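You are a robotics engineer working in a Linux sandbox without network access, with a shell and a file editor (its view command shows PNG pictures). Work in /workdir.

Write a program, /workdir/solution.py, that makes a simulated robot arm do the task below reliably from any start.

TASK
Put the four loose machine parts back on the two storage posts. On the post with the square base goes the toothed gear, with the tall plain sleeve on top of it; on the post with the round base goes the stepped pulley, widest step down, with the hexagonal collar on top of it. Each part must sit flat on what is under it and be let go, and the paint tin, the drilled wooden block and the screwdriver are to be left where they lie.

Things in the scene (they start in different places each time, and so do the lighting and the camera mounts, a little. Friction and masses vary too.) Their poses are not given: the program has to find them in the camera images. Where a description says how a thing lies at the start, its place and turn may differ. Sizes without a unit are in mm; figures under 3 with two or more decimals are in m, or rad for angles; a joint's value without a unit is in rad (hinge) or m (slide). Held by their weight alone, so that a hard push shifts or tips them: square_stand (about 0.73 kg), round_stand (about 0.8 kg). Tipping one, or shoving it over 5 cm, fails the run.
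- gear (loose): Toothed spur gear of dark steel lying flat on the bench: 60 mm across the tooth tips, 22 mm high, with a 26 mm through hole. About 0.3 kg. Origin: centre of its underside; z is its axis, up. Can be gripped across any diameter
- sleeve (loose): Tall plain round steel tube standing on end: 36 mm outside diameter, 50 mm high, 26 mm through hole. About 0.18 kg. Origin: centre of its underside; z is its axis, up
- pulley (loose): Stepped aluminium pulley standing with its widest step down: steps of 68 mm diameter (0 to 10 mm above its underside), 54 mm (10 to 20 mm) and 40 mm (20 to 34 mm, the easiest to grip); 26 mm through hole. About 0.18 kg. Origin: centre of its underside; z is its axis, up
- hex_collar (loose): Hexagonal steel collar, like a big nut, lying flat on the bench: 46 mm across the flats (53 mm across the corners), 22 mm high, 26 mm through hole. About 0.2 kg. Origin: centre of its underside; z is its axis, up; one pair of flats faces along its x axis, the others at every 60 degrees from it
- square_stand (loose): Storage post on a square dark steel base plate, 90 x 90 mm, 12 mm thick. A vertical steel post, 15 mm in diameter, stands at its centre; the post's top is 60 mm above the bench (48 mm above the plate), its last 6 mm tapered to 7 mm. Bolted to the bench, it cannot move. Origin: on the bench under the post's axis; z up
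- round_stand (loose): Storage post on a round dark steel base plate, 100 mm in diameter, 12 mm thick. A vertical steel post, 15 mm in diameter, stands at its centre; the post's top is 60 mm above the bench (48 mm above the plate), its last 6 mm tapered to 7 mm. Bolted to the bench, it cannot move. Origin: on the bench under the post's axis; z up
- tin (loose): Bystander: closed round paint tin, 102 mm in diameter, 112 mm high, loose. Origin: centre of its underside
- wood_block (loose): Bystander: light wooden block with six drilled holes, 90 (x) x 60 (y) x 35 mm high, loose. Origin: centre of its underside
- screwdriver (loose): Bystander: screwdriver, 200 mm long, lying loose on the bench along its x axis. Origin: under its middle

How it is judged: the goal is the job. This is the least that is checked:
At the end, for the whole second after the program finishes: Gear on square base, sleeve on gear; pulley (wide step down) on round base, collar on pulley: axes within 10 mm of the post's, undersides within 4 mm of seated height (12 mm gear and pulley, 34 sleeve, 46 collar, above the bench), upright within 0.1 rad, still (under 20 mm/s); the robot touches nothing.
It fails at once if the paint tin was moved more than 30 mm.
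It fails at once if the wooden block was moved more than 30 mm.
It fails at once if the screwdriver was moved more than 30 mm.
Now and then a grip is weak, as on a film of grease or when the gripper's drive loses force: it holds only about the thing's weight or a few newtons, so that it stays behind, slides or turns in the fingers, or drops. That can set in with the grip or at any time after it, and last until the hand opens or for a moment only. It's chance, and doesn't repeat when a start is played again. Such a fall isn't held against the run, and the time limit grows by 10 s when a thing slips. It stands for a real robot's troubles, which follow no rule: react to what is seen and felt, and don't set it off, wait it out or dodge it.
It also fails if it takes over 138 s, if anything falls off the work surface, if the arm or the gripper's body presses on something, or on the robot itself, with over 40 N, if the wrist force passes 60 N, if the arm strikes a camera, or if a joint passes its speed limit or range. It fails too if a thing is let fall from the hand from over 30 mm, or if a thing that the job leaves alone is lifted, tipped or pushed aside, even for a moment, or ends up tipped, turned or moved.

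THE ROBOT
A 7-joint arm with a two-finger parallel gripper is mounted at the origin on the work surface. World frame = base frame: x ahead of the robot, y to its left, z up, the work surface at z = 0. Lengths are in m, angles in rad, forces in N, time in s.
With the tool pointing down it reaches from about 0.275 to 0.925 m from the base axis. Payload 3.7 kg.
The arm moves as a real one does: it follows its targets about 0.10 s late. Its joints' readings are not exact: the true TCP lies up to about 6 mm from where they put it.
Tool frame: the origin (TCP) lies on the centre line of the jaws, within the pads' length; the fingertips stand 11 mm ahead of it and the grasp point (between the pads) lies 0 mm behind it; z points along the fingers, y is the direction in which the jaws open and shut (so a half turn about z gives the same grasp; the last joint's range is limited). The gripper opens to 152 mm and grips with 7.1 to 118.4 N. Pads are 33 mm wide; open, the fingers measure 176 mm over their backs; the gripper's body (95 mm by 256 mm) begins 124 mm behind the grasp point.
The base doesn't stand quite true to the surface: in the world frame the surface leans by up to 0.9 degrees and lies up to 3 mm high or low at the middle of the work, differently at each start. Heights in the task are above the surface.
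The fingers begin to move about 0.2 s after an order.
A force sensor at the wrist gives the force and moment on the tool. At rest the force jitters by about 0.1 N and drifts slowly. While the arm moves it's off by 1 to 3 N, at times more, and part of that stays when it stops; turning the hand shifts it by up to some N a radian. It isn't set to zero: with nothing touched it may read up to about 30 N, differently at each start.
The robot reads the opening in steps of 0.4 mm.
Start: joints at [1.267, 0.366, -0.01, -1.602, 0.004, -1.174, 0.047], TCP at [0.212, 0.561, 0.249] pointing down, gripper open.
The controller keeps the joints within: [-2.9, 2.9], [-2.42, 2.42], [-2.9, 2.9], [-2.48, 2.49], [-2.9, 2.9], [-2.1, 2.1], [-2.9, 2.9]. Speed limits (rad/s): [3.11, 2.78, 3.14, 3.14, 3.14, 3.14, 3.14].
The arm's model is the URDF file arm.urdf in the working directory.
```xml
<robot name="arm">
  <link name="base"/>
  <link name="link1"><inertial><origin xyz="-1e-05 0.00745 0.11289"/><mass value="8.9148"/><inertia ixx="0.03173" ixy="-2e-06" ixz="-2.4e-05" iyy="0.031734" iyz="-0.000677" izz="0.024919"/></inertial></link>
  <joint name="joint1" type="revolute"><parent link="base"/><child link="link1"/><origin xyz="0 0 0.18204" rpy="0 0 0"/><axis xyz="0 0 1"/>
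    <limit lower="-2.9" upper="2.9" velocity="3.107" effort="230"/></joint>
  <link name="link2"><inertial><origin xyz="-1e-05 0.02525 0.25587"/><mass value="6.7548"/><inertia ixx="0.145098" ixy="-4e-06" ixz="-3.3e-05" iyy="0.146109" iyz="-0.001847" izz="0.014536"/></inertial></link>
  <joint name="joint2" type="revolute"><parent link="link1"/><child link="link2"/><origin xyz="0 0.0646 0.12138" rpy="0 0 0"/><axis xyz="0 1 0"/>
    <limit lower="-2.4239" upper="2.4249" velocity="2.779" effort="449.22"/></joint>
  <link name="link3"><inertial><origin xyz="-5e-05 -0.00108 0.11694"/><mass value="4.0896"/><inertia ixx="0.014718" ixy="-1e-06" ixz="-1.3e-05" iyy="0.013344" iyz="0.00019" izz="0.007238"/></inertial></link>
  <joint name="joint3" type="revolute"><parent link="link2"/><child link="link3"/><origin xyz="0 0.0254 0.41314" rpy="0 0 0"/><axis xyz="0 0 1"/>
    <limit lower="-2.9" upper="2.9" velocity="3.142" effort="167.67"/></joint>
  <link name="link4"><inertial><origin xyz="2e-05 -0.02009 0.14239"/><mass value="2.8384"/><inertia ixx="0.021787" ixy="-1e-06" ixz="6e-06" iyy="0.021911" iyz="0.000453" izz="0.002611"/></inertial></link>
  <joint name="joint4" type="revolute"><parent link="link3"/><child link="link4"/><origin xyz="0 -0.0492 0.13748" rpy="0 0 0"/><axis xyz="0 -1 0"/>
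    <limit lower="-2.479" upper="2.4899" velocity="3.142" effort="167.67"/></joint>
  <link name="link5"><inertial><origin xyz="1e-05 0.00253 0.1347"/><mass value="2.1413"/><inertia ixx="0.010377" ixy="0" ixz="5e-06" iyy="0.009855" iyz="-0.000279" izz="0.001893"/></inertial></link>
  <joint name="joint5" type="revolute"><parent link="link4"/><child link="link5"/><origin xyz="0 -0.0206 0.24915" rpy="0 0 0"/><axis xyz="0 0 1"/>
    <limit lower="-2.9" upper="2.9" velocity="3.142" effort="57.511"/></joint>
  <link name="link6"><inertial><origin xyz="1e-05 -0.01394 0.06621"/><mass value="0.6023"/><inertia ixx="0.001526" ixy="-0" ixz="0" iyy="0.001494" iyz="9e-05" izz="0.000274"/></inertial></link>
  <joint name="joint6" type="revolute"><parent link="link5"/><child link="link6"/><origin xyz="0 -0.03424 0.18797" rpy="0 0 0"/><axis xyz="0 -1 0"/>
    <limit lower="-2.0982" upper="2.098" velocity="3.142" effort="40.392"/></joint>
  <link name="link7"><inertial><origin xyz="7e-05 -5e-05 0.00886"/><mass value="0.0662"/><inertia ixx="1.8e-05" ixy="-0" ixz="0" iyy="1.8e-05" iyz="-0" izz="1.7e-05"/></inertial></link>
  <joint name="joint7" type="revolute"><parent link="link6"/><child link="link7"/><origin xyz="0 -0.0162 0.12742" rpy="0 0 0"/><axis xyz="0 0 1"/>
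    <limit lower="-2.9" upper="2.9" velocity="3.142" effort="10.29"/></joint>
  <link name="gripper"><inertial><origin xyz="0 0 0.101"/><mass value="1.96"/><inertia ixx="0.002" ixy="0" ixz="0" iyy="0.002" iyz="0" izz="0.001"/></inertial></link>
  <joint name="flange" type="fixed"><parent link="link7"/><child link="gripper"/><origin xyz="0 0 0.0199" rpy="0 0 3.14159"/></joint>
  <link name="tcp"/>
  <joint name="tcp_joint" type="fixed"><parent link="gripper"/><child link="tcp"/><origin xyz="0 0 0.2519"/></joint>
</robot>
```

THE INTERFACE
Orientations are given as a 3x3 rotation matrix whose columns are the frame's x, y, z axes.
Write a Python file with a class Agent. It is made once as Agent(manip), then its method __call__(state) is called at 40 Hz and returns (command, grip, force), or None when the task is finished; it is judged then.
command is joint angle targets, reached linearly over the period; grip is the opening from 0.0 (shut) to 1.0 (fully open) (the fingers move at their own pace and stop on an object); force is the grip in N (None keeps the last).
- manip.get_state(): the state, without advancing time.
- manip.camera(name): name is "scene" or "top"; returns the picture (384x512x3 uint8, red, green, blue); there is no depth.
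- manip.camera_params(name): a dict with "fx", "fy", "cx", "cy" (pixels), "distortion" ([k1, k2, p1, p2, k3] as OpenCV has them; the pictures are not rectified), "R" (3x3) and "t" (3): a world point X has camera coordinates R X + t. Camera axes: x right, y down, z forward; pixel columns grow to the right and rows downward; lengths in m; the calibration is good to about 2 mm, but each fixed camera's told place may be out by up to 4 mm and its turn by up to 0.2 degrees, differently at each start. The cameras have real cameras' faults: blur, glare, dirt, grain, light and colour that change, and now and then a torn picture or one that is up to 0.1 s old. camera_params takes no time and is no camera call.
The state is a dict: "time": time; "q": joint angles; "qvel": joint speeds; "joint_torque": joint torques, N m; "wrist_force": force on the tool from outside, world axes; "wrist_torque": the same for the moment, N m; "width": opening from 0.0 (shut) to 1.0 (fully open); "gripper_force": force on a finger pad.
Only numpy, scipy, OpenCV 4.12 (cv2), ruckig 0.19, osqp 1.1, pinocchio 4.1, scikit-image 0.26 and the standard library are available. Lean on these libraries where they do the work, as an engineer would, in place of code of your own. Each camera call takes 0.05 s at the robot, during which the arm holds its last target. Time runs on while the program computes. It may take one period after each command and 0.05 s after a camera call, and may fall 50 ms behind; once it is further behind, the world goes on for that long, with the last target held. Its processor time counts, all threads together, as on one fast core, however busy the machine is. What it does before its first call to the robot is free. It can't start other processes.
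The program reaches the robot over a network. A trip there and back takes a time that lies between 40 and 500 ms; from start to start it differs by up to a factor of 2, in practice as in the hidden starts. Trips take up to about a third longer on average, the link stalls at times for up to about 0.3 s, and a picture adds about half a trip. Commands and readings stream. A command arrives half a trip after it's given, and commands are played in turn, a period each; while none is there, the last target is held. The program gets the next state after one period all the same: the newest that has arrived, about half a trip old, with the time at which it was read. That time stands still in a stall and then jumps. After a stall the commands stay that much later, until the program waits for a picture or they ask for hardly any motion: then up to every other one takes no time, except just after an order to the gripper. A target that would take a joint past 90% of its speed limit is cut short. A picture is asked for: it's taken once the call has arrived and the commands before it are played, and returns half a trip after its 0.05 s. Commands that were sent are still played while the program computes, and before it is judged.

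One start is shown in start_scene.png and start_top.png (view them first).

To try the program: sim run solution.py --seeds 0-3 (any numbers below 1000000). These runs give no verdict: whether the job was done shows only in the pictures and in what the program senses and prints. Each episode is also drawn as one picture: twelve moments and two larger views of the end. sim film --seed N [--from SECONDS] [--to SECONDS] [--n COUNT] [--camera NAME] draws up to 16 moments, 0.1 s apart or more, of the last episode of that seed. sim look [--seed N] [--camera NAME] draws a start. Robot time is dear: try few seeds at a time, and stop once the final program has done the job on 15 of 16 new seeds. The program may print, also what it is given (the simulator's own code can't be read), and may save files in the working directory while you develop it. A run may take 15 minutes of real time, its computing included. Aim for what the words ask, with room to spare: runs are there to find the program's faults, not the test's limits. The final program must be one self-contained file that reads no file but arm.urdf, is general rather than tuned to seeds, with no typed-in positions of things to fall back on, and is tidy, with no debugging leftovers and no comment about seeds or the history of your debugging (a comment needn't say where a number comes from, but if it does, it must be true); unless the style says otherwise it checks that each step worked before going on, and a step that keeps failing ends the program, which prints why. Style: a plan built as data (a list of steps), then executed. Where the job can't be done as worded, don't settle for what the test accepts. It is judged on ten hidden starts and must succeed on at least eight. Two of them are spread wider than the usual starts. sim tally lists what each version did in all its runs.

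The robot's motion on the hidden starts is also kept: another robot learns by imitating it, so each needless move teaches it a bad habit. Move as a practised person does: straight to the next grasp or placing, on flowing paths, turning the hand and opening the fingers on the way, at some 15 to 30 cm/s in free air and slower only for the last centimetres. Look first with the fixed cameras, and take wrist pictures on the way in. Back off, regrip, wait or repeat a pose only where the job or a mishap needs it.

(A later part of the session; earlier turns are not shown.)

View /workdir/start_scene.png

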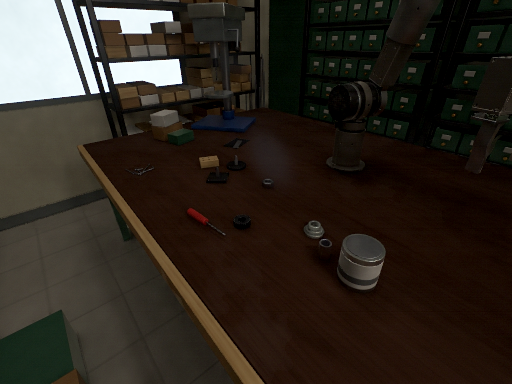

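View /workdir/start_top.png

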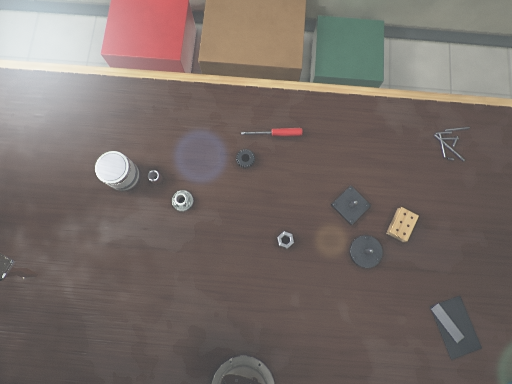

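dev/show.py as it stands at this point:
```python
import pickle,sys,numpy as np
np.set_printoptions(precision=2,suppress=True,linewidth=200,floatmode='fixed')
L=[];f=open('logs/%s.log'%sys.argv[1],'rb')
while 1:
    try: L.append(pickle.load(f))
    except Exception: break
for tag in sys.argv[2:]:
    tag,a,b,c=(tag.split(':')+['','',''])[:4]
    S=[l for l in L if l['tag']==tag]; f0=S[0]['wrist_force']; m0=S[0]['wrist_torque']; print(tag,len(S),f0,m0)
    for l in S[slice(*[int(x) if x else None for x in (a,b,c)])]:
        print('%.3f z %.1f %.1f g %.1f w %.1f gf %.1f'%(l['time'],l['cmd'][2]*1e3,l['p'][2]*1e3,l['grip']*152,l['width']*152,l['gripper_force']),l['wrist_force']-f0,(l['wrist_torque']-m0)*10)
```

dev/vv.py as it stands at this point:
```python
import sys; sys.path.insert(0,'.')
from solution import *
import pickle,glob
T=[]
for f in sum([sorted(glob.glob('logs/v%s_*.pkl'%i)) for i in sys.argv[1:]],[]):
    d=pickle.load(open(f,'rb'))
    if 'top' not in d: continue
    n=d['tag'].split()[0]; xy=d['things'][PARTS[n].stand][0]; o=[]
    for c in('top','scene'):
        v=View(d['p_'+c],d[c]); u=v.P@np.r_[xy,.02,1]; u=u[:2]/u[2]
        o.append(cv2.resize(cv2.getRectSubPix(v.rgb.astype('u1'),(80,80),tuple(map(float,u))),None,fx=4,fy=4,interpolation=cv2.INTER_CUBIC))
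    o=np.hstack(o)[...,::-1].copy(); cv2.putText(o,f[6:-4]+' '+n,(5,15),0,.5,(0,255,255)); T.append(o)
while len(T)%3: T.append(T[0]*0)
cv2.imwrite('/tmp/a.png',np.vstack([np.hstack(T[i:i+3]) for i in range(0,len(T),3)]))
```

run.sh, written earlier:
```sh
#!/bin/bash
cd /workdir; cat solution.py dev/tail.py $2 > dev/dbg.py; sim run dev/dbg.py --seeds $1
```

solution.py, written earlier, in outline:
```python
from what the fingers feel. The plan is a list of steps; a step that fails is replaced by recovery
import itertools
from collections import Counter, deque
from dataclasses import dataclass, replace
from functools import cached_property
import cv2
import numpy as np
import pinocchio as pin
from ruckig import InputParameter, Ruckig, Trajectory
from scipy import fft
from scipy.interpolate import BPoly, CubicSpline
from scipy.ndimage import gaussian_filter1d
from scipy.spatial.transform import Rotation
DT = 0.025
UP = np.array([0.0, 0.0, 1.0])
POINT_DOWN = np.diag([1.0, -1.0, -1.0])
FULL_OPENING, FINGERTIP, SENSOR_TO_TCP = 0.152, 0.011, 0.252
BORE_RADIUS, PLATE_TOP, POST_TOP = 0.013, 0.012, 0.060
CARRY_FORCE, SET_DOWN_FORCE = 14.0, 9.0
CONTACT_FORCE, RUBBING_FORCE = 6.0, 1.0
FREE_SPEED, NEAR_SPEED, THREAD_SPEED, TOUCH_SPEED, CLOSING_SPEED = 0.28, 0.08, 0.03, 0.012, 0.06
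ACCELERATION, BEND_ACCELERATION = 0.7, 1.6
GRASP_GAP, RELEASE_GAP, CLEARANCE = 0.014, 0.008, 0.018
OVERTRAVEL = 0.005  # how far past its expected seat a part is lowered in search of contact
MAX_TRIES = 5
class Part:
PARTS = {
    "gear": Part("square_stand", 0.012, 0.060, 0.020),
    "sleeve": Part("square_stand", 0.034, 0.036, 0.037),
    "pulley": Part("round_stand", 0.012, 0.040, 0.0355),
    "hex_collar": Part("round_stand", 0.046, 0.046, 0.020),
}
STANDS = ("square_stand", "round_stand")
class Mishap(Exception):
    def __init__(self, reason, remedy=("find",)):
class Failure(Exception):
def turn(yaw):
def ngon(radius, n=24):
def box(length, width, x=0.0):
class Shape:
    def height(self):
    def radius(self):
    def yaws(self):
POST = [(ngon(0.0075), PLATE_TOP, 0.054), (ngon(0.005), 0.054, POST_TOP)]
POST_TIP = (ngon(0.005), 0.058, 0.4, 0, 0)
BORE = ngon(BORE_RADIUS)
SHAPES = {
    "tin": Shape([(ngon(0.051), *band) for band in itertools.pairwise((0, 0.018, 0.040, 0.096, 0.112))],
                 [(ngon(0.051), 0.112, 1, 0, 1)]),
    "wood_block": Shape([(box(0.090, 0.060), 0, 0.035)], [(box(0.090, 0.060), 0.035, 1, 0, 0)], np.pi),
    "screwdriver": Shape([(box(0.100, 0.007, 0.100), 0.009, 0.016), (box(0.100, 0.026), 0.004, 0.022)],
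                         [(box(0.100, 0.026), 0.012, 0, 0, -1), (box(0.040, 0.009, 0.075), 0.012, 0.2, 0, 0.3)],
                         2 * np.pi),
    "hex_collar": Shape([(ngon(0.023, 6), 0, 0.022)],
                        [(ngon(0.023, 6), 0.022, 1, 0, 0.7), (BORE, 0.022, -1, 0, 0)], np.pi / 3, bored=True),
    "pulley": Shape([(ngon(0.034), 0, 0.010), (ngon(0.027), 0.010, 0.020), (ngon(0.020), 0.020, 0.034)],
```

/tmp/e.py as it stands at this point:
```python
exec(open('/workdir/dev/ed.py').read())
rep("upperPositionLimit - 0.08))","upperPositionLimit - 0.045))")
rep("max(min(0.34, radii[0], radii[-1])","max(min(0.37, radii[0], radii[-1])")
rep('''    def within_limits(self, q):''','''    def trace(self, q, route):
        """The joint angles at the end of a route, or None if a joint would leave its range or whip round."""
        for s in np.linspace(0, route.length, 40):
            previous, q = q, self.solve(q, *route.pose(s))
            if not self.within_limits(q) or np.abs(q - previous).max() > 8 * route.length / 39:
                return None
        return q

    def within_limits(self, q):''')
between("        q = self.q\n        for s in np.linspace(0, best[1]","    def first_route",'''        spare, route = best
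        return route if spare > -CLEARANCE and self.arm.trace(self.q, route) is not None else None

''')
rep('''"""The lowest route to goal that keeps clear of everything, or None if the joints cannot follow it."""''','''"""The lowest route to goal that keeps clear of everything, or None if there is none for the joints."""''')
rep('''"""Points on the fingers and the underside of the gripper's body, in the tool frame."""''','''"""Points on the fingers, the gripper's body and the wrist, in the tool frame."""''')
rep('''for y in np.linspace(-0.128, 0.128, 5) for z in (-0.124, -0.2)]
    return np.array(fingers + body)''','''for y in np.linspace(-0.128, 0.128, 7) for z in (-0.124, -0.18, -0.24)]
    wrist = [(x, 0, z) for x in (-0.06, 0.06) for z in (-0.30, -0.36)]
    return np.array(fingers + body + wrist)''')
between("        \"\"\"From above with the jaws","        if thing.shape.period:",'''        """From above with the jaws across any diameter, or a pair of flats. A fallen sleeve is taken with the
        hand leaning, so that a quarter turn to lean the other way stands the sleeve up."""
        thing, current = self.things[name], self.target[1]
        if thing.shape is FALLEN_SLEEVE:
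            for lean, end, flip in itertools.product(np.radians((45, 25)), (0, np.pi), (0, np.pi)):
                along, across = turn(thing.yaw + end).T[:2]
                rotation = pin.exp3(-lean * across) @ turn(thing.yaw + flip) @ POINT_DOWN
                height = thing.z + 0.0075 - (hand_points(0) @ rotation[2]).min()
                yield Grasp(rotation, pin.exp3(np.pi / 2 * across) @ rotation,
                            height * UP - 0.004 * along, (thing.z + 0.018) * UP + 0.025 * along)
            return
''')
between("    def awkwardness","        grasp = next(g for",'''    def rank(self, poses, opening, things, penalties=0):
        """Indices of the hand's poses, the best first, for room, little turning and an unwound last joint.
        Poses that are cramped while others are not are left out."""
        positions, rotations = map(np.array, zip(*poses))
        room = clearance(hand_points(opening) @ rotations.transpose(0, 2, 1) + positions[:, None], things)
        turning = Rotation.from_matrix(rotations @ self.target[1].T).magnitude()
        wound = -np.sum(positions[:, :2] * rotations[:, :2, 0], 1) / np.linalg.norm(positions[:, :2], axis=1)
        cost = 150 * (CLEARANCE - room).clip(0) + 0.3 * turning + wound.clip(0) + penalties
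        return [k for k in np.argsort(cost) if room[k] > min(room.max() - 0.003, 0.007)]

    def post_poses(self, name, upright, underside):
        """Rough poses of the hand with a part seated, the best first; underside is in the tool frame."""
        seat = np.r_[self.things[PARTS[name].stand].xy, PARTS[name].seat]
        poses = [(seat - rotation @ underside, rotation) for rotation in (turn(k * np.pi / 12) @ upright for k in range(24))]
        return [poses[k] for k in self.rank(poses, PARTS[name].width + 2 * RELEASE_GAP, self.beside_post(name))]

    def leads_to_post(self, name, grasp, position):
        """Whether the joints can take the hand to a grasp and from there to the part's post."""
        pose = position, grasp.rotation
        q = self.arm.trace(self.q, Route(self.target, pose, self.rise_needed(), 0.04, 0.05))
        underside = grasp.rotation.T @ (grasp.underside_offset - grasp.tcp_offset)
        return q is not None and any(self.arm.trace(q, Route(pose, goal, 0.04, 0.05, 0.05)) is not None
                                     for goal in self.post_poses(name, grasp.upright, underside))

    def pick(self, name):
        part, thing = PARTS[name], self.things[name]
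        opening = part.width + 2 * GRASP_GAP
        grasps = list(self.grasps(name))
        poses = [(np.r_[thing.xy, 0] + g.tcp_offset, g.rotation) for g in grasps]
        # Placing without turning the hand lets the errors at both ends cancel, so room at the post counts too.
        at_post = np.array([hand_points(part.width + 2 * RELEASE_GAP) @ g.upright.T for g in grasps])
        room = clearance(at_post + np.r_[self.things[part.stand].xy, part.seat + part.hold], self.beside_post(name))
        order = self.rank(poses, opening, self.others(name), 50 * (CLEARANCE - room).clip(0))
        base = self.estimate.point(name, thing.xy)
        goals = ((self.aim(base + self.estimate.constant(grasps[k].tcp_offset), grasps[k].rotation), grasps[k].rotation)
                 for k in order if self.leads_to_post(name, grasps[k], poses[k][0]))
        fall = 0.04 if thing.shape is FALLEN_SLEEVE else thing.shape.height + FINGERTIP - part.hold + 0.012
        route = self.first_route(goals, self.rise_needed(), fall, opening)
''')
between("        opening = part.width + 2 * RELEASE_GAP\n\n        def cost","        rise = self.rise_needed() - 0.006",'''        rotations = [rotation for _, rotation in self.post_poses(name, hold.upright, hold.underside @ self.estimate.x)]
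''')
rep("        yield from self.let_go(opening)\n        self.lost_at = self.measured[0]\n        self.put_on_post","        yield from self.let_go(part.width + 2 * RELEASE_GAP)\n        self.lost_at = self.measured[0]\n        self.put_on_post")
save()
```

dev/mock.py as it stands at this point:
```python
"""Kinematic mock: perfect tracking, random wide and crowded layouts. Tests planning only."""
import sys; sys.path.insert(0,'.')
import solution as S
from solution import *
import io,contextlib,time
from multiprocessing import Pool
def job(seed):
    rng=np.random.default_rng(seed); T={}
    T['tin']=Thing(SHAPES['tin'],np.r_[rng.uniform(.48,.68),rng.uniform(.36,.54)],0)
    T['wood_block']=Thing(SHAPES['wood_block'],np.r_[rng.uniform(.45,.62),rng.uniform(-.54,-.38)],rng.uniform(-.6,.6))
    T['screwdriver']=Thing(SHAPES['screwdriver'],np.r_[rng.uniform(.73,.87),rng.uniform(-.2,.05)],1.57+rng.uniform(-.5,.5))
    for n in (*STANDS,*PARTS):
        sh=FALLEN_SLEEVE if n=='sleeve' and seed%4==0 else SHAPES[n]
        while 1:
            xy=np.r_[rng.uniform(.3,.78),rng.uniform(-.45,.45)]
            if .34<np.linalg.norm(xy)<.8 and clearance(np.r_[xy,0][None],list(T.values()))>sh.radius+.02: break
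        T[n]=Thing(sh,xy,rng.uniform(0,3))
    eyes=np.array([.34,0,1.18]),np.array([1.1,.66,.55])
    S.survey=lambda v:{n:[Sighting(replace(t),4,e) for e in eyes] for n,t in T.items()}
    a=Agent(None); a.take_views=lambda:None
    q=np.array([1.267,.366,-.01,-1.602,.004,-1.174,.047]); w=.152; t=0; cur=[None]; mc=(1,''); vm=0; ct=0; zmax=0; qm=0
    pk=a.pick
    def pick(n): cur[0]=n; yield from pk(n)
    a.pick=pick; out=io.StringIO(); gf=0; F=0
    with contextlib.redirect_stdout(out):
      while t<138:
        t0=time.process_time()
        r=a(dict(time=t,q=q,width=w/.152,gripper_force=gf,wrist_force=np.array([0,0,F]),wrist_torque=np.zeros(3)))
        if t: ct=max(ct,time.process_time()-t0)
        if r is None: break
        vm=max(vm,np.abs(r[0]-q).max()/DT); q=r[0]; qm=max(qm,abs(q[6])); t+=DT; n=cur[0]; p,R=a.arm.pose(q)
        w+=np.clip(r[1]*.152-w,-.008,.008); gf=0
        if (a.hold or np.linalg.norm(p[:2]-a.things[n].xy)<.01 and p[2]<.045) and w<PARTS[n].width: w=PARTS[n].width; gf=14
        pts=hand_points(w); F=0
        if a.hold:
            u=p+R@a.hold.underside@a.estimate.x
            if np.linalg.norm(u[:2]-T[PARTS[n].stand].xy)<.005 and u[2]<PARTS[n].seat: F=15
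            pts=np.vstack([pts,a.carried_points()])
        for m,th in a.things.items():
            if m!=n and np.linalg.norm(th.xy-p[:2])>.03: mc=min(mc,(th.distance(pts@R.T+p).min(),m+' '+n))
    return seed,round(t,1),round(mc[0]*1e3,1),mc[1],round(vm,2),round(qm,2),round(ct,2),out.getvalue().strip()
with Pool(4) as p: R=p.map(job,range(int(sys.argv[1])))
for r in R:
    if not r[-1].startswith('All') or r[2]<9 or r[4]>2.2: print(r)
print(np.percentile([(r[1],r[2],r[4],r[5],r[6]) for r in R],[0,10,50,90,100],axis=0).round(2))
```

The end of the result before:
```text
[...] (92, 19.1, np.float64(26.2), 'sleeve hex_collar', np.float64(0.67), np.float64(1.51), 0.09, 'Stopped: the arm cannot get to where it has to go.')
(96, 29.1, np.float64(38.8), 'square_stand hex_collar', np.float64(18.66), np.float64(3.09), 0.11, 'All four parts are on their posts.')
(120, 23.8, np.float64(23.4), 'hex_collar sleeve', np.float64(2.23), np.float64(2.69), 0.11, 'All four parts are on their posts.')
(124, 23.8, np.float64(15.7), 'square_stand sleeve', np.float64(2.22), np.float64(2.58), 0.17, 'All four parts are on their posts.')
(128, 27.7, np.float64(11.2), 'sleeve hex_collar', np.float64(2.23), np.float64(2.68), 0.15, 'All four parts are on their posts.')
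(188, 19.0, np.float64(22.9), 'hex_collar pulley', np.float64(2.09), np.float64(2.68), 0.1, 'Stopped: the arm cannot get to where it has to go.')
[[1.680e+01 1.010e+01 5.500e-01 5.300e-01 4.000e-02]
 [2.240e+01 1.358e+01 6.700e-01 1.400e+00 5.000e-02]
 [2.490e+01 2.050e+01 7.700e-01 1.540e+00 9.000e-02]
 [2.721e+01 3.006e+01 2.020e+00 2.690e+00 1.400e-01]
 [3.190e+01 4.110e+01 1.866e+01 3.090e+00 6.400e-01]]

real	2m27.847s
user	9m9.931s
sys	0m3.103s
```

```bash
cd /workdir; cat > /tmp/e.py <<'E'
exec(open('/workdir/dev/ed.py').read())
rep("            if not self.within_limits(q) or np.abs(q - previous).max() > 8 * route.length / 39:\n","""            wrist_straight = q[5] > -0.2
            if wrist_straight or not self.within_limits(q) or np.abs(q - previous).max() > 7 * route.length / 39:
""")
save()
E
python3 /tmp/e.py; export OMP_NUM_THREADS=1 OPENBLAS_NUM_THREADS=1; sed -i 's/range(int(sys.argv\[1\]))/eval(sys.argv[1])/' dev/mock.py; python3 dev/mock.py "[*range(0,200,4),*range(201,261,2)]"; dev/run.sh 18-20 dev/scenA.py;  dev/run.sh 17 dev/scenB.py
```

```text
(72, 16.8, np.float64(13.4), 'hex_collar gear', np.float64(0.88), np.float64(1.57), 0.11, 'Stopped: the arm cannot get to where it has to go.')
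(92, 19.1, np.float64(26.2), 'sleeve hex_collar', np.float64(0.67), np.float64(1.51), 0.07, 'Stopped: the arm cannot get to where it has to go.')
(120, 19.7, np.float64(23.4), 'hex_collar sleeve', np.float64(0.95), np.float64(1.43), 0.35, 'Stopped: the arm cannot get to where it has to go.')
(140, 23.3, np.float64(39.2), 'square_stand sleeve', np.float64(0.76), np.float64(1.59), 0.16, 'Stopped: the arm cannot get to where it has to go.')
[[16.8  10.1   0.61  0.79  0.05]
 [23.19 12.99  0.74  1.43  0.08]
 [24.95 19.35  1.32  2.26  0.1 ]
 [27.12 28.97  1.88  2.79  0.2 ]
 [30.   39.2   1.95  2.85  0.53]]
seed 18: ran (71.62 s, 2.25 s of it while the program computed)
  peaks (forces smoothed over 0.04 s; joint_speed as a share of its limit): {'wrist_N': 17.07, 'joint_speed': 0.42}
  printed:
    id 00470969
    6.0 pulley w 39.4 touch 0.0 pred -0.2
    10.4 s, place pulley: STUNT
    12.7 found pulley False [0.375 0.298] 0.006 False
    16.4 pulley w 39.4 touch -3.7 pred -0.2
       19.0 seat 1.9 side [0. 0.] contact [ 0.7 -0.4  4.2]
    22.3 gear w 60.0 touch 0.0 pred -0.4
    25.9 s, place gear: STUNT
    28.4 found gear False [ 0.507 -0.264] 0.012 False
    32.4 gear w 59.6 touch 1.5 pred 0.0
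       35.2 seat 0.2 side [0. 0.] contact [-0.9 -0.4  5.7]
    38.2 hex_collar w 45.7 touch 0.0 pred 0.3
    42.4 s, place hex_collar: STUNT
    44.9 found hex_collar True [0.449 0.311] 0.046 False
    49.9 sleeve w 36.0 touch -2.2 pred -0.3
    53.6 s, place sleeve: STUNT
    56.5 found sleeve False [0.635 0.216] 0.0 True
    60.9 sleeve w 34.9 touch 0.0 pred 0.2
       65.6 seat -4.5 side [0. 0.] contact None
    66.0 s, place sleeve: it was not felt to sit at its height
    68.8 found sleeve True [ 0.49  -0.312] 0.034 False
    All four parts are on their posts.
seed 19: stopped at 50.66 s: the program stopped with an error, or used up its computing time (50.66 s, 2.25 s of it while the program computed)
  peaks (forces smoothed over 0.04 s; joint_speed as a share of its limit): {'wrist_N': 8.32, 'joint_speed': 0.44}
  printed:
    Traceback (most recent call last):
      File "/workdir/dev/dbg.py", line 1126, in __call__
        r=super().__call__(st)
      File "/workdir/dev/dbg.py", line 634, in __call__
        next(self.script)
        ~~~~^^^^^^^^^^^^^
      File "/workdir/dev/dbg.py", line 649, in run
        yield from getattr(self, step.action)(step.part)
      File "/workdir/dev/dbg.py", line 1147, in find
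        s.tag=n+' find'; yield from super().find(n); print('%.1f found'%s.states[-1]['time'],n,n in s.placed,s.things[n].xy.round(3),s.things[n].z,s.things[n].shape is FALLEN_SLEEVE)
                         ^^^^^^^^^^^^^^^^^^^^^^^^^^
      File "/workdir/dev/dbg.py", line 1023, in find
        yield from self.stand_aside(searched)
      File "/workdir/dev/dbg.py", line 1072, in stand_aside
        options.append((10 * np.average(hidden, weights=weights) + np.linalg.norm(goal[0] - position), goal))
                             ~~~~~~~~~~^^^^^^^^^^^^^^^^^^^^^^^^^
    ZeroDivisionError: Weights sum to zero, can't be normalized
    id 00529532
    4.3 gear w 60.0 touch -1.1 pred -0.6
    8.9 s, place gear: STUNT
    11.3 found gear False [ 0.466 -0.285] 0.006 False
    15.2 gear w 60.7 touch -2.2 pred -0.0
       18.2 seat -1.3 side [2.4 1.8] contact [-0.4 -0.8  4.6]
    21.1 sleeve w 36.4 touch 2.2 pred 0.1
    24.2 s, place sleeve: STUNT
    27.2 found sleeve False [ 0.66  -0.204] 0.0 True
    31.9 sleeve w 34.5 touch 1.3 pred 0.5
    32.6 s, place sleeve: it slipped out of the fingers
    35.1 found sleeve False [ 0.657 -0.201] 0.0 True
    39.4 sleeve w 34.5 touch None pred -0.3
       43.2 seat -4.9 side [0. 0.] contact None
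    43.5 s, place sleeve: it was not felt to sit at its height
seed 20: ran (52.63 s, 2.19 s of it while the program computed)
  peaks (forces smoothed over 0.04 s; joint_speed as a share of its limit): {'wrist_N': 16.5, 'joint_speed': 0.43}
  printed:
    id 01185513
    6.3 pulley w 39.4 touch -2.9 pred -0.4
    9.7 s, place pulley: STUNT
    12.3 found pulley False [ 0.44  -0.207] 0.006 False
    16.2 pulley w 39.4 touch 3.1 pred 0.1
       18.6 seat 3.4 side [1.1 1. ] contact [-1.7  0.   5.1]
    21.5 gear w 60.7 touch -2.6 pred 0.1
    25.2 s, place gear: STUNT
    27.9 found gear False [ 0.66  -0.374] 0.0 False
    32.9 gear w 60.3 touch 0.0 pred 0.0
       35.7 seat 0.1 side [0. 0.] contact [-0.4  1.1 10.7]
    39.9 hex_collar w 45.7 touch 0.0 pred 0.1
    43.7 s, place hex_collar: STUNT
    46.2 found hex_collar True [ 0.445 -0.134] 0.046 False
    51.2 sleeve w 36.4 touch -1.8 pred -0.4
    Stopped: the arm cannot get to where it has to go.
seed 18 drawn, picture: /workdir/pics/film_50_18.png
seed 19 drawn, picture: /workdir/pics/film_50_19.png
seed 20 drawn, picture: /workdir/pics/film_50_20.png
3 run
seed 17: ran (59.66 s, 0.92 s of it while the program computed)
  peaks (forces smoothed over 0.04 s; joint_speed as a share of its limit): {'wrist_N': 22.17, 'joint_speed': 0.23}
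  printed:
    id 01466860
      STUNT low
    5.2 gear w 59.6 touch 0.0 pred -0.6
      STUNT gear [5.3 9.7 0. ]
    7.0 s, place gear: it landed on the post's tip
      shift [-4.7 -1.2 -0. ] [0. 0. 0.]
       9.0 seat 4.1 side [ 0.8 -2.9] contact [-1.3  1.1 17.3]
    11.8 pulley w 52.5 touch -2.3 pred -0.2
    11.8 s, pick pulley: the fingertips are too low
    13.1 pulley w 39.7 touch 3.5 pred 1.4
      STUNT pulley [  6.6 -11.2   0. ]
    15.9 s, place pulley: it landed on the post's tip
      shift [-4.2 -3.2 -0. ] [0. 0. 0.]
    17.2 s, place pulley: it landed on the post's tip
      shift [-0.3 -8.5 -0. ] [0. 0. 0.]
    17.2 s, place pulley: it will not go onto the post
       19.4 seat 0.9 side [0. 0.] contact [-1.6  0.8  7.3]
    22.0 found pulley False [0.393 0.216] 0.0 False
    25.7 pulley w 39.7 touch -4.9 pred -0.0
       28.5 seat -0.4 side [0. 0.] contact [-1.7  0.  14.8]
    31.1 sleeve w 35.6 touch 0.0 pred -0.1
      STUNT sleeve [11.4 -6.2  0. ]
       33.6 seat 1.4 side [-3.1  3.6] contact [-0.6  1.8  5.6]
    37.2 hex_collar w 45.7 touch -1.2 pred -0.2
      STUNT hex_collar [ 5.6 11.7  0. ]
    40.5 s, place hex_collar: it landed on the post's tip
      shift [ 6.8 -2.4 -0. ] [0. 0. 0.]
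    41.9 s, place hex_collar: it landed on the post's tip
      shift [-3.8  5.7  0. ] [0. 0. 0.]
    41.9 s, place hex_collar: it will not go onto the post
       44.0 seat 5.9 side [0. 0.] contact [-1.3 -1.6  8. ]
    47.5 found hex_collar False [0.662 0.29 ] 0.0 False
    52.0 hex_collar w 45.7 touch 1.2 pred 0.3
    52.8 s, place hex_collar: it slipped out of the fingers
    53.1 found hex_collar False [0.652 0.284] 0.0 False
    55.1 hex_collar w 45.7 touch 0.0 pred -0.3
       57.3 seat 0.2 side [0. 0.] contact [-2.7 -0.1 17. ]
    All four parts are on their posts.
seed 17 drawn, picture: /workdir/pics/film_51_17.png
1 run
```

View /workdir/pics/film_50_19.png

```bash
cd /workdir; python3 dev/show.py 00529532 'sleeve place:-60::3'; python3 dev/show.py 00470969 'sleeve place:-50::3'; ls logs/v00529532*;  python3 dev/vv.py 00529532 00470969; sim tally | tail -4
```

View /tmp/a.png

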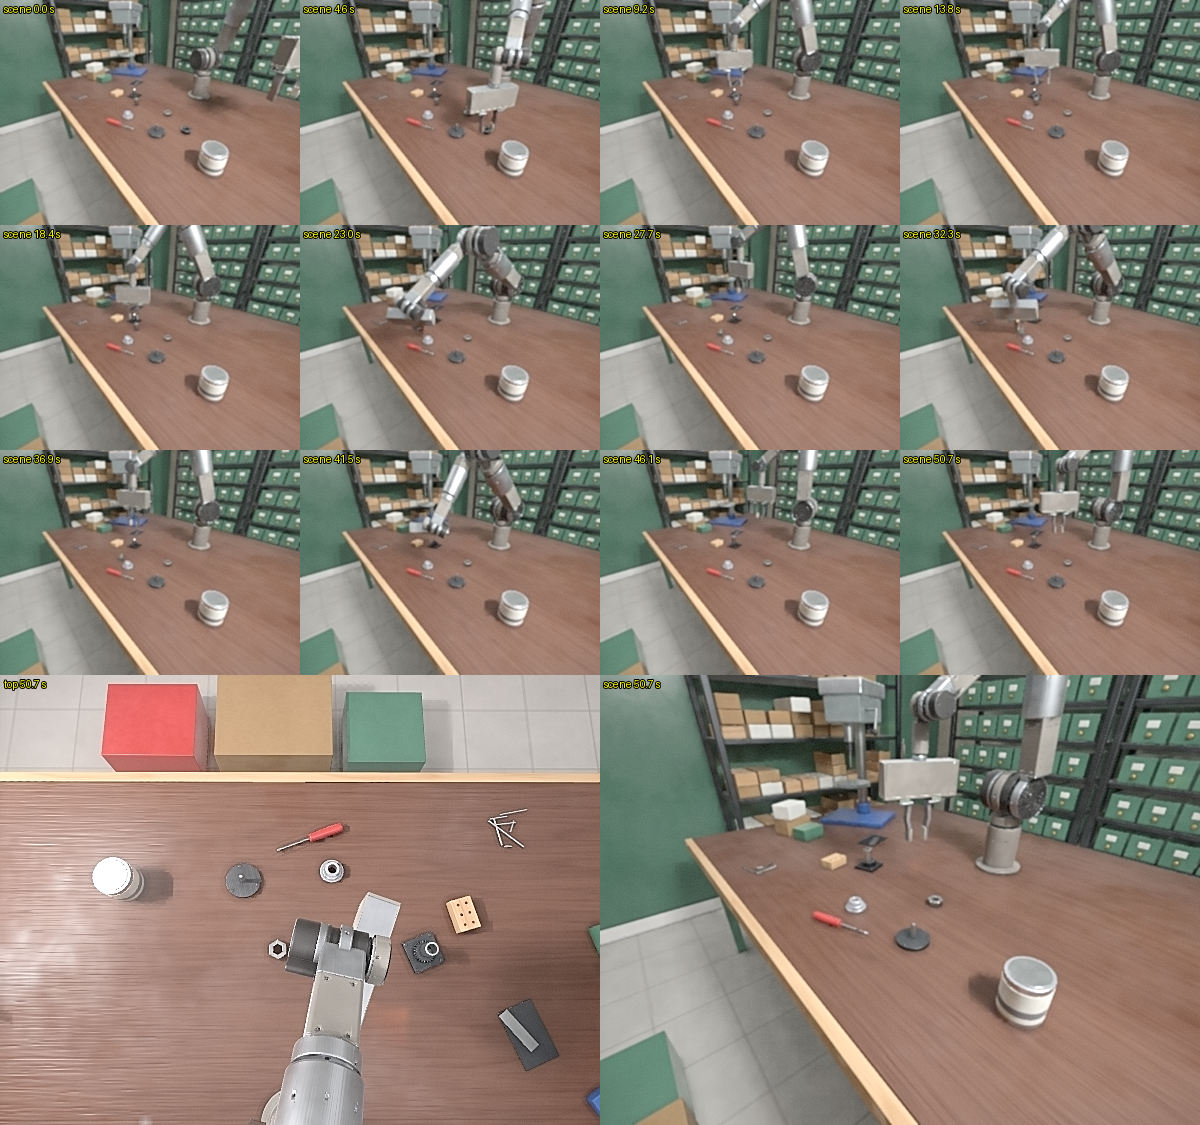

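```text
sleeve place 182 [-2.67 -5.42  5.57] [ 0.64 -0.43  0.03]
41.725 z 88.3 97.2 g 0.0 w 34.5 gf 14.0 [ 0.21  0.50 -3.77] [ 13.03 -11.28   0.15]
41.800 z 86.1 94.2 g 0.0 w 34.5 gf 14.0 [ 0.23 -0.01 -1.82] [ 12.65 -10.75   0.28]
41.875 z 83.8 91.6 g 0.0 w 34.5 gf 14.0 [ 0.50 -0.18 -1.75] [ 12.48 -10.44   0.33]
41.950 z 82.6 88.6 g 0.0 w 34.5 gf 8.9 [ 0.40  0.48 -2.12] [ 12.52 -10.58   0.33]
42.025 z 80.6 85.6 g 0.0 w 34.5 gf 9.0 [ 0.65 -0.20 -2.34] [ 12.87 -10.78   0.20]
42.100 z 78.0 83.2 g 0.0 w 34.5 gf 9.0 [ 0.32  0.27 -2.09] [ 12.79 -10.61   0.11]
42.175 z 74.7 81.2 g 0.0 w 34.5 gf 9.0 [ 0.51  0.34 -1.56] [ 12.39 -10.50   0.26]
42.250 z 69.3 78.6 g 0.0 w 34.5 gf 9.0 [ 0.20  0.16 -1.50] [ 12.43 -10.40   0.22]
42.325 z 65.2 75.1 g 0.0 w 34.5 gf 9.0 [ 0.56  0.10 -0.62] [ 11.98 -10.14   0.39]
42.400 z 63.5 70.0 g 0.0 w 34.5 gf 9.0 [ 1.01  0.06 -2.09] [ 12.64 -10.68   0.33]
42.475 z 62.6 65.2 g 0.0 w 34.5 gf 9.0 [ 0.37 -0.04 -2.66] [ 13.47 -11.24   0.11]
42.550 z 61.7 62.7 g 0.0 w 34.5 gf 9.0 [ 0.04  0.25 -2.31] [ 13.21 -10.88  -0.19]
42.625 z 60.8 61.8 g 0.0 w 34.5 gf 9.0 [ 0.37  0.26 -2.13] [ 12.81 -10.80   0.35]
42.700 z 59.9 61.5 g 0.0 w 34.5 gf 9.0 [ 0.51 -0.09 -1.78] [ 12.54 -10.58   0.24]
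42.775 z 59.0 61.0 g 0.0 w 34.5 gf 9.0 [ 0.61 -0.10 -1.66] [ 12.44 -10.51   0.41]
42.850 z 58.3 60.3 g 0.0 w 34.5 gf 9.0 [ 0.58 -0.04 -1.89] [ 12.54 -10.58   0.36]
42.925 z 57.4 59.3 g 0.0 w 34.5 gf 9.0 [ 0.41  0.08 -1.77] [ 12.69 -10.68   0.25]
43.000 z 56.6 58.4 g 0.0 w 34.5 gf 9.0 [ 0.53  0.00 -1.90] [ 12.57 -10.58   0.27]
43.075 z 56.2 57.6 g 0.0 w 34.5 gf 9.0 [ 0.61  0.07 -1.82] [ 12.56 -10.54   0.32]
43.150 z 56.1 56.7 g 0.0 w 34.5 gf 9.0 [ 0.58 -0.19 -2.00] [ 12.77 -10.62   0.17]
sleeve place 190 [-2.71 -4.53  0.42] [-0.98 -0.03  0.02]
64.392 z 80.6 85.4 g 0.0 w 35.2 gf 8.8 [-0.07 -1.02 -1.22] [ 31.34 -11.35   1.77]
64.467 z 78.1 83.1 g 0.0 w 35.2 gf 8.8 [-0.97 -0.88 -1.57] [ 31.88 -11.65   1.63]
64.542 z 75.8 81.7 g 0.0 w 35.2 gf 8.8 [-0.46 -1.15 -0.96] [ 31.09 -11.25   1.84]
64.617 z 70.5 79.6 g 0.0 w 35.2 gf 8.8 [-0.89 -0.95 -0.89] [ 31.01 -11.31   1.86]
64.692 z 65.8 76.9 g 0.0 w 35.2 gf 8.8 [-0.76 -1.13 -0.64] [ 31.03 -11.18   1.82]
64.767 z 63.6 73.1 g 0.0 w 35.2 gf 8.8 [-0.39 -0.63 -0.79] [ 30.64 -11.07   1.91]
64.842 z 62.7 68.0 g 0.0 w 35.2 gf 8.8 [-0.40 -0.79 -1.17] [ 31.94 -11.29   1.19]
64.917 z 61.8 64.0 g 0.0 w 35.2 gf 8.8 [-0.53 -1.00 -1.63] [ 32.17 -11.90   1.76]
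64.992 z 60.9 62.2 g 0.0 w 35.2 gf 8.8 [-0.69 -0.81 -1.58] [ 31.93 -11.82   1.70]
65.067 z 60.0 61.6 g 0.0 w 35.2 gf 8.8 [-0.74 -1.03 -0.85] [ 31.43 -11.38   1.79]
65.142 z 59.3 61.3 g 0.0 w 35.2 gf 8.8 [-0.76 -0.51 -0.86] [ 31.28 -11.38   1.74]
65.217 z 58.7 60.7 g 0.0 w 35.2 gf 8.8 [-0.66 -0.61 -0.80] [ 31.20 -11.30   1.69]
65.292 z 57.8 59.8 g 0.0 w 35.2 gf 8.8 [-0.51 -0.68 -0.78] [ 31.42 -11.38   1.68]
65.367 z 57.2 59.2 g 0.0 w 35.2 gf 8.8 [-0.48 -0.77 -0.55] [ 31.35 -11.25   1.69]
65.442 z 56.5 58.4 g 0.0 w 35.2 gf 8.8 [-0.62 -0.77 -0.58] [ 31.27 -11.36   1.77]
65.517 z 56.0 57.6 g 0.0 w 35.2 gf 8.8 [-0.83 -0.72 -0.77] [ 31.41 -11.37   1.65]
65.592 z 55.9 56.8 g 0.0 w 35.2 gf 8.8 [-0.69 -0.68 -1.00] [ 31.44 -11.35   1.74]
logs/v00529532_1.pkl
logs/v00529532_2.pkl
logs/v00529532_3.pkl
logs/v00529532_4.pkl
logs/v00529532_5.pkl
version 7, dev/dbg.py: 3 runs, on seeds 15-17; peak wrist force 24 N, highest fall 0 mm, largest shift of a thing to be left alone 0 mm
version 8, dev/dbg.py: 3 runs, on seeds 18-20; peak wrist force 17 N, highest fall 12 mm, largest shift of a thing to be left alone 0 mm
version 9, dev/dbg.py: 1 runs, on seeds 17; peak wrist force 22 N, highest fall 1 mm, largest shift of a thing to be left alone 0 mm
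The program as it stands hasn't run.
```

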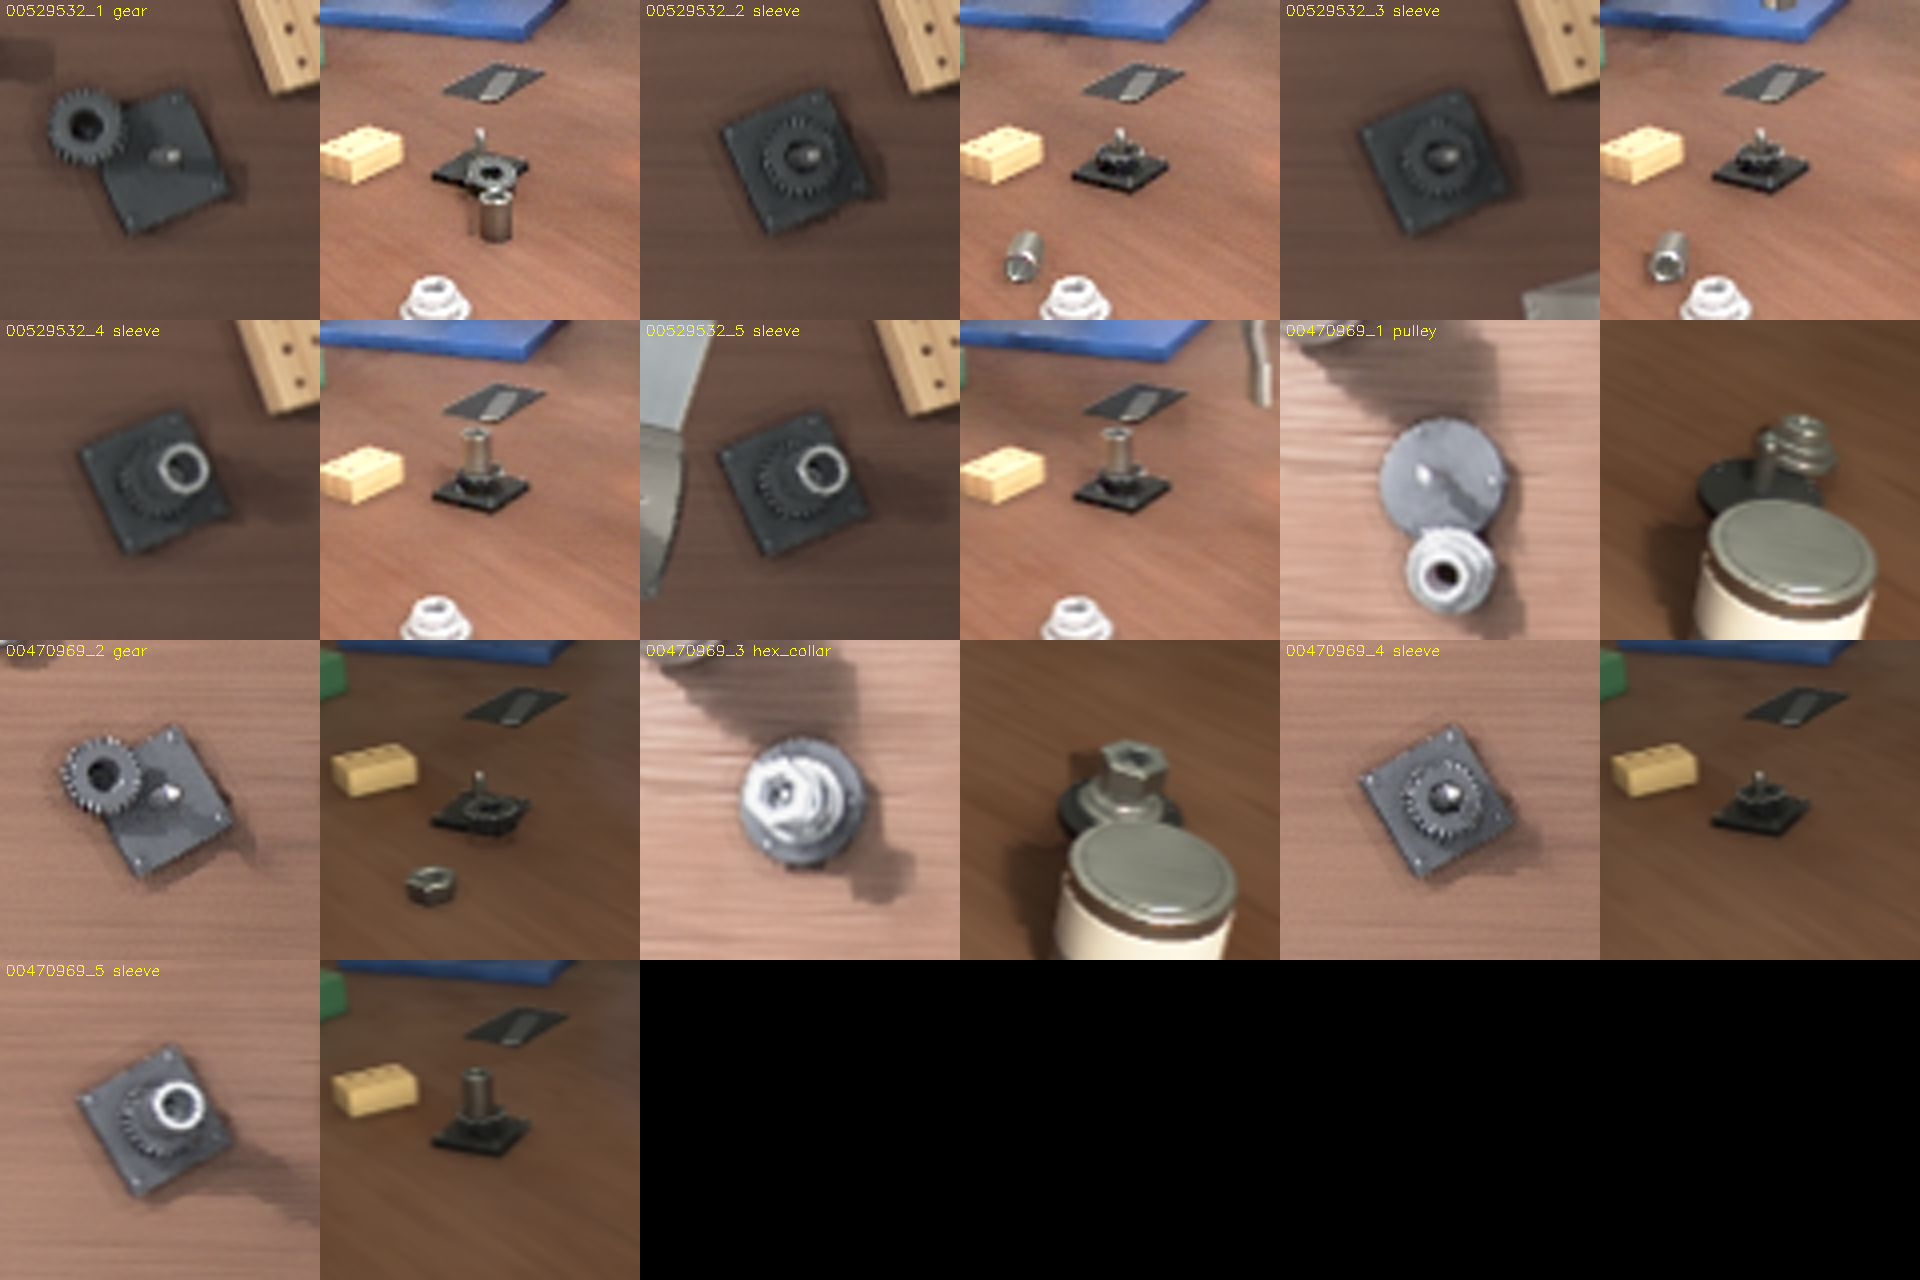

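```bash
cd /workdir; cat > dev/seat.py <<'E'
import sys; sys.path.insert(0,'.')
from solution import *
import pickle,glob
from multiprocessing import Pool
def st2(stand,names,off):
    sh=stacked(stand,names); k=len(stacked(stand,names[:-1]).layers)
    n0=1+sum(len(SHAPES[n].layers) for n in names[:-1]); n1=n0+len(SHAPES[names[-1]].layers)+1
    return replace(sh,layers=[(o+off if n0<=i<n1 else o,a,b) for i,(o,a,b) in enumerate(sh.layers)])
def job(f):
    d=pickle.load(open(f,'rb'))
    if 'top' not in d: return ''
    V=[View(d['p_'+c],d[c]) for c in('top','scene')]; n0=d['tag'].split()[0]; out=''
    for stn in STANDS:
        un=[m for m in d['placed'] if PARTS[m].stand==stn]
        rest=sorted([m for m in PARTS if PARTS[m].stand==stn],key=lambda m:PARTS[m].seat)
        un=sorted(un,key=lambda m:PARTS[m].seat); xy,yaw,_=d['things'][stn]; th=Thing(SHAPES[stn],xy,yaw)
        if Arm().hides(d['q'],V[0].eye,np.r_[xy,0][None])[0]: continue
        cases=[(un,rest[len(un)],'?' if rest[len(un)]==n0 else 'NO')] if len(un)<2 else []
        if un and not (len(un)<2 and rest[len(un)]==n0): cases.append((un[:-1],un[-1],'YES'))
        for u,n,lab in cases:
            b=fit_both(V,replace(th,shape=stacked(th.shape,u)),WIDE_STEPS); l=fit_both(V,replace(th,shape=stacked(th.shape,u+[n])),WIDE_STEPS)
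            offs=[np.zeros(2),*ngon(.0035,6)]
            g=np.array([[v.fit(replace(s.thing,shape=st2(th.shape,u+[n],o)),()).gain for v,s in zip(V,l)] for o in offs]); g=g[g.sum(1).argmax()]
            p=fit_both(V,Thing(SHAPES[n],l[0].thing.xy,0,PARTS[n].seat),WIDE_STEPS)
            out+='%-10s %-3s %s bare %.2f %.2f diff %5.2f %5.2f  off %5.2f %5.2f part %.2f %.2f\n'%(n,lab,f[6:-4],b[0].gain,b[1].gain,l[0].gain-b[0].gain,l[1].gain-b[1].gain,g[0]-b[0].gain,g[1]-b[1].gain,p[0].gain,p[1].gain)
    return out
with Pool(4) as p: print(''.join(sorted(''.join(p.map(job,sorted(glob.glob('logs/v*.pkl')))).splitlines(True))))
E
export OMP_NUM_THREADS=1 OPENBLAS_NUM_THREADS=1; python3 dev/seat.py
```

```text
gear       ?   00470969_2 bare 1.57 3.58 diff  0.05 -0.56  off  0.01 -0.45 part 0.28 0.36
gear       ?   00529532_1 bare 1.71 2.08 diff  0.05 -0.17  off  0.05 -0.09 part 0.33 0.56
gear       ?   01185513_2 bare 3.15 3.01 diff  0.06 -0.26  off -0.02 -0.27 part 0.48 0.62
gear       ?   01328321_4 bare 2.34 2.62 diff  0.03 -0.09  off  0.07  0.00 part 0.25 0.42
gear       ?   01337902_1 bare 2.97 2.06 diff -0.01 -0.13  off -0.11  0.10 part 0.46 0.46
gear       ?   02404397_1 bare 4.35 2.91 diff  0.11  1.95  off  0.10  1.97 part 0.43 1.43
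gear       ?   06131387_2 bare 4.35 2.76 diff  0.03 -0.28  off  0.09 -0.28 part 0.24 0.41
gear       NO  00470969_1 bare 4.32 4.27 diff  0.06 -0.74  off  0.10 -0.67 part 0.26 0.40
gear       NO  01185513_1 bare 4.11 4.89 diff  0.08 -0.37  off  0.07 -0.32 part 0.45 0.88
gear       NO  01328321_1 bare 3.09 4.37 diff  0.04 -0.67  off  0.03 -0.35 part 0.21 0.48
gear       NO  01328321_2 bare 3.10 4.43 diff  0.05 -0.71  off  0.02 -0.40 part 0.25 0.63
gear       NO  01328321_3 bare 3.04 4.31 diff  0.05 -0.62  off  0.03 -0.32 part 0.24 0.55
gear       YES 00470969_3 bare 3.76 2.85 diff  0.20  1.52  off  0.20  1.57 part 0.27 1.13
gear       YES 00501886_2 bare 3.17 2.88 diff  0.27  0.53  off  0.28  0.45 part 0.28 1.28
gear       YES 00501886_3 bare 3.19 2.87 diff  0.27  0.62  off  0.27  0.53 part 0.25 1.27
gear       YES 00501886_4 bare 3.12 2.89 diff  0.30  0.54  off  0.31  0.45 part 0.28 1.26
gear       YES 01185513_3 bare 3.92 3.06 diff  0.36  1.84  off  0.38  1.82 part 0.52 1.03
gear       YES 01466860_1 bare 3.70 3.41 diff  0.13  0.94  off  0.30  1.20 part 0.92 1.13
hex_collar ?   00470969_3 bare 3.42 0.71 diff  0.24  1.00  off  0.45  0.81 part 0.99 2.28
hex_collar ?   00501886_4 bare 3.71 2.85 diff  0.28  1.15  off  0.67  1.40 part 1.06 1.81
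hex_collar ?   01185513_3 bare 4.34 2.81 diff  0.04  1.65  off  0.31  1.73 part 1.29 2.13
hex_collar ?   01328321_6 bare 3.13 2.58 diff  0.09  1.10  off  0.27  1.24 part 1.06 1.41
hex_collar ?   01337902_4 bare 3.73 2.36 diff -0.01  0.37  off  0.55  0.47 part 1.14 0.82
hex_collar ?   01466860_2 bare 5.12 2.47 diff -0.38 -0.24  off -0.15  0.15 part 0.82 0.40
hex_collar NO  00470969_2 bare 4.05 1.87 diff -0.37 -0.55  off -0.25 -0.56 part 0.40 0.39
hex_collar NO  01185513_2 bare 4.26 4.20 diff -0.24 -0.71  off -0.04 -0.72 part 0.54 0.25
hex_collar NO  01328321_4 bare 3.47 4.22 diff -0.09 -1.05  off  0.05 -1.10 part 0.48 0.25
hex_collar NO  01328321_5 bare 3.64 4.29 diff -0.13 -1.14  off -0.01 -1.18 part 0.58 0.22
hex_collar YES 00470969_4 bare 3.39 0.70 diff  0.23  0.97  off  0.43  0.81 part 1.03 2.15
hex_collar YES 00470969_5 bare 3.38 0.74 diff  0.27  0.95  off  0.48  0.79 part 1.00 2.10
hex_collar YES 00501886_5 bare 3.73 2.85 diff  0.27  1.19  off  0.71  1.41 part 1.09 1.82
hex_collar YES 00501886_6 bare 4.04 2.76 diff  0.27  1.31  off  0.52  1.54 part 1.10 1.87
hex_collar YES 02404397_1 bare 5.59 3.56 diff  0.80  1.22  off  0.80  1.25 part 1.50 1.56
hex_collar YES 03841446_1 bare 5.48 3.30 diff  0.33  1.91  off  0.33  1.88 part 1.36 2.09
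pulley     ?   00470969_1 bare 1.66 0.86 diff  0.04  0.17  off  0.07  0.14 part 0.36 0.87
pulley     ?   00501886_2 bare 1.89 1.61 diff  0.10  0.08  off  0.12  0.10 part 0.36 0.93
pulley     ?   00501886_3 bare 3.90 5.20 diff  0.10 -0.99  off  0.16 -0.91 part 0.32 1.02
pulley     ?   01185513_1 bare 2.18 2.88 diff  0.05 -0.21  off  0.04 -0.19 part 0.18 0.75
pulley     ?   01328321_1 bare 1.77 1.78 diff  0.06  0.05  off -0.01  0.19 part 0.26 0.93
pulley     ?   01328321_2 bare 1.98 1.76 diff  0.08  0.03  off -0.03  0.18 part 0.23 0.86
pulley     ?   01328321_3 bare 2.22 2.88 diff  0.04 -0.15  off -0.10  0.00 part 0.32 0.84
pulley     ?   01337902_3 bare 1.75 1.96 diff  0.05 -0.00  off  0.11  0.03 part 0.18 0.59
pulley     ?   01466860_1 bare 4.41 2.12 diff -0.01 -0.14  off  0.04  0.20 part 0.40 0.72
pulley     NO  00529532_1 bare 4.03 4.89 diff  0.07 -0.66  off  0.08 -0.58 part 0.36 1.10
pulley     NO  00529532_2 bare 3.98 4.91 diff  0.06 -0.65  off  0.07 -0.57 part 0.36 1.14
pulley     NO  00529532_3 bare 3.96 4.86 diff  0.06 -0.56  off  0.08 -0.48 part 0.37 1.09
pulley     NO  00529532_4 bare 4.01 4.82 diff  0.06 -0.62  off  0.08 -0.54 part 0.37 1.08
pulley     NO  00529532_5 bare 3.93 4.81 diff  0.05 -0.65  off  0.07 -0.58 part 0.35 1.05
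pulley     NO  01337902_1 bare 3.72 2.74 diff  0.05 -0.03  off  0.05  0.03 part 0.23 0.58
pulley     NO  06131387_2 bare 3.63 1.90 diff  0.06  0.03  off  0.13 -0.00 part 0.33 0.69
pulley     YES 00470969_2 bare 3.09 1.36 diff  0.96  0.51  off  0.96  0.47 part 1.40 1.42
pulley     YES 01185513_2 bare 3.20 2.69 diff  1.06  1.51  off  1.28  1.66 part 1.72 1.48
pulley     YES 01328321_4 bare 2.79 3.04 diff  0.68  1.18  off  1.11  1.61 part 1.37 1.68
pulley     YES 01328321_5 bare 2.95 3.01 diff  0.68  1.28  off  1.18  1.80 part 1.39 1.68
sleeve     ?   00470969_4 bare 3.98 4.33 diff -0.37 -1.68  off -0.37 -1.61 part 0.50 0.21
sleeve     ?   00470969_5 bare 3.45 2.65 diff  0.78  1.33  off  0.84  1.39 part 2.00 0.95
sleeve     ?   00501886_5 bare 3.53 3.46 diff -0.39 -1.47  off -0.31 -1.34 part 0.43 0.29
sleeve     ?   00501886_6 bare 2.98 2.02 diff  0.84  0.96  off  0.79  0.89 part 1.84 1.65
sleeve     ?   00529532_2 bare 3.81 4.54 diff -0.30 -2.30  off -0.31 -2.15 part 0.28 0.24
sleeve     ?   00529532_3 bare 3.81 4.60 diff -0.32 -2.49  off -0.32 -2.31 part 0.25 0.30
sleeve     ?   00529532_4 bare 3.74 3.22 diff  0.38 -0.71  off  0.46 -0.47 part 1.68 0.52
sleeve     ?   01328321_5 bare 3.11 5.56 diff -0.39 -2.24  off -0.31 -2.28 part 0.27 0.28
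sleeve     ?   03841446_1 bare 4.47 3.73 diff  0.82  1.51  off  0.83  0.82 part 1.99 1.78
sleeve     NO  00470969_3 bare 3.96 4.37 diff -0.39 -1.71  off -0.38 -1.63 part 0.51 0.19
sleeve     NO  00501886_2 bare 3.44 3.41 diff -0.40 -1.42  off -0.33 -1.29 part 0.48 0.29
sleeve     NO  00501886_3 bare 3.46 3.48 diff -0.37 -1.52  off -0.31 -1.39 part 0.44 0.28
sleeve     NO  00501886_4 bare 3.43 3.43 diff -0.37 -1.45  off -0.31 -1.32 part 0.42 0.30
sleeve     NO  01185513_3 bare 4.28 4.90 diff -0.40 -1.68  off -0.35 -1.82 part 0.60 0.63
sleeve     NO  01466860_1 bare 3.83 4.35 diff -0.34 -1.79  off -0.30 -1.68 part 1.16 0.37
sleeve     YES 01328321_6 bare 2.78 3.34 diff -0.03  1.09  off  0.34  1.37 part 1.49 1.49
sleeve     YES 01337902_3 bare 2.80 1.97 diff  0.91  1.01  off  0.88  1.10 part 1.91 1.41
sleeve     YES 01337902_4 bare 2.65 2.00 diff  0.93  0.95  off  0.99  1.03 part 1.82 1.32
sleeve     YES 01337902_5 bare 2.86 2.04 diff  0.91  0.86  off  0.96  0.94 part 1.86 1.36
sleeve     YES 01466860_2 bare 3.56 3.02 diff  0.03  0.20  off  0.56  0.50 part 1.49 1.27
```

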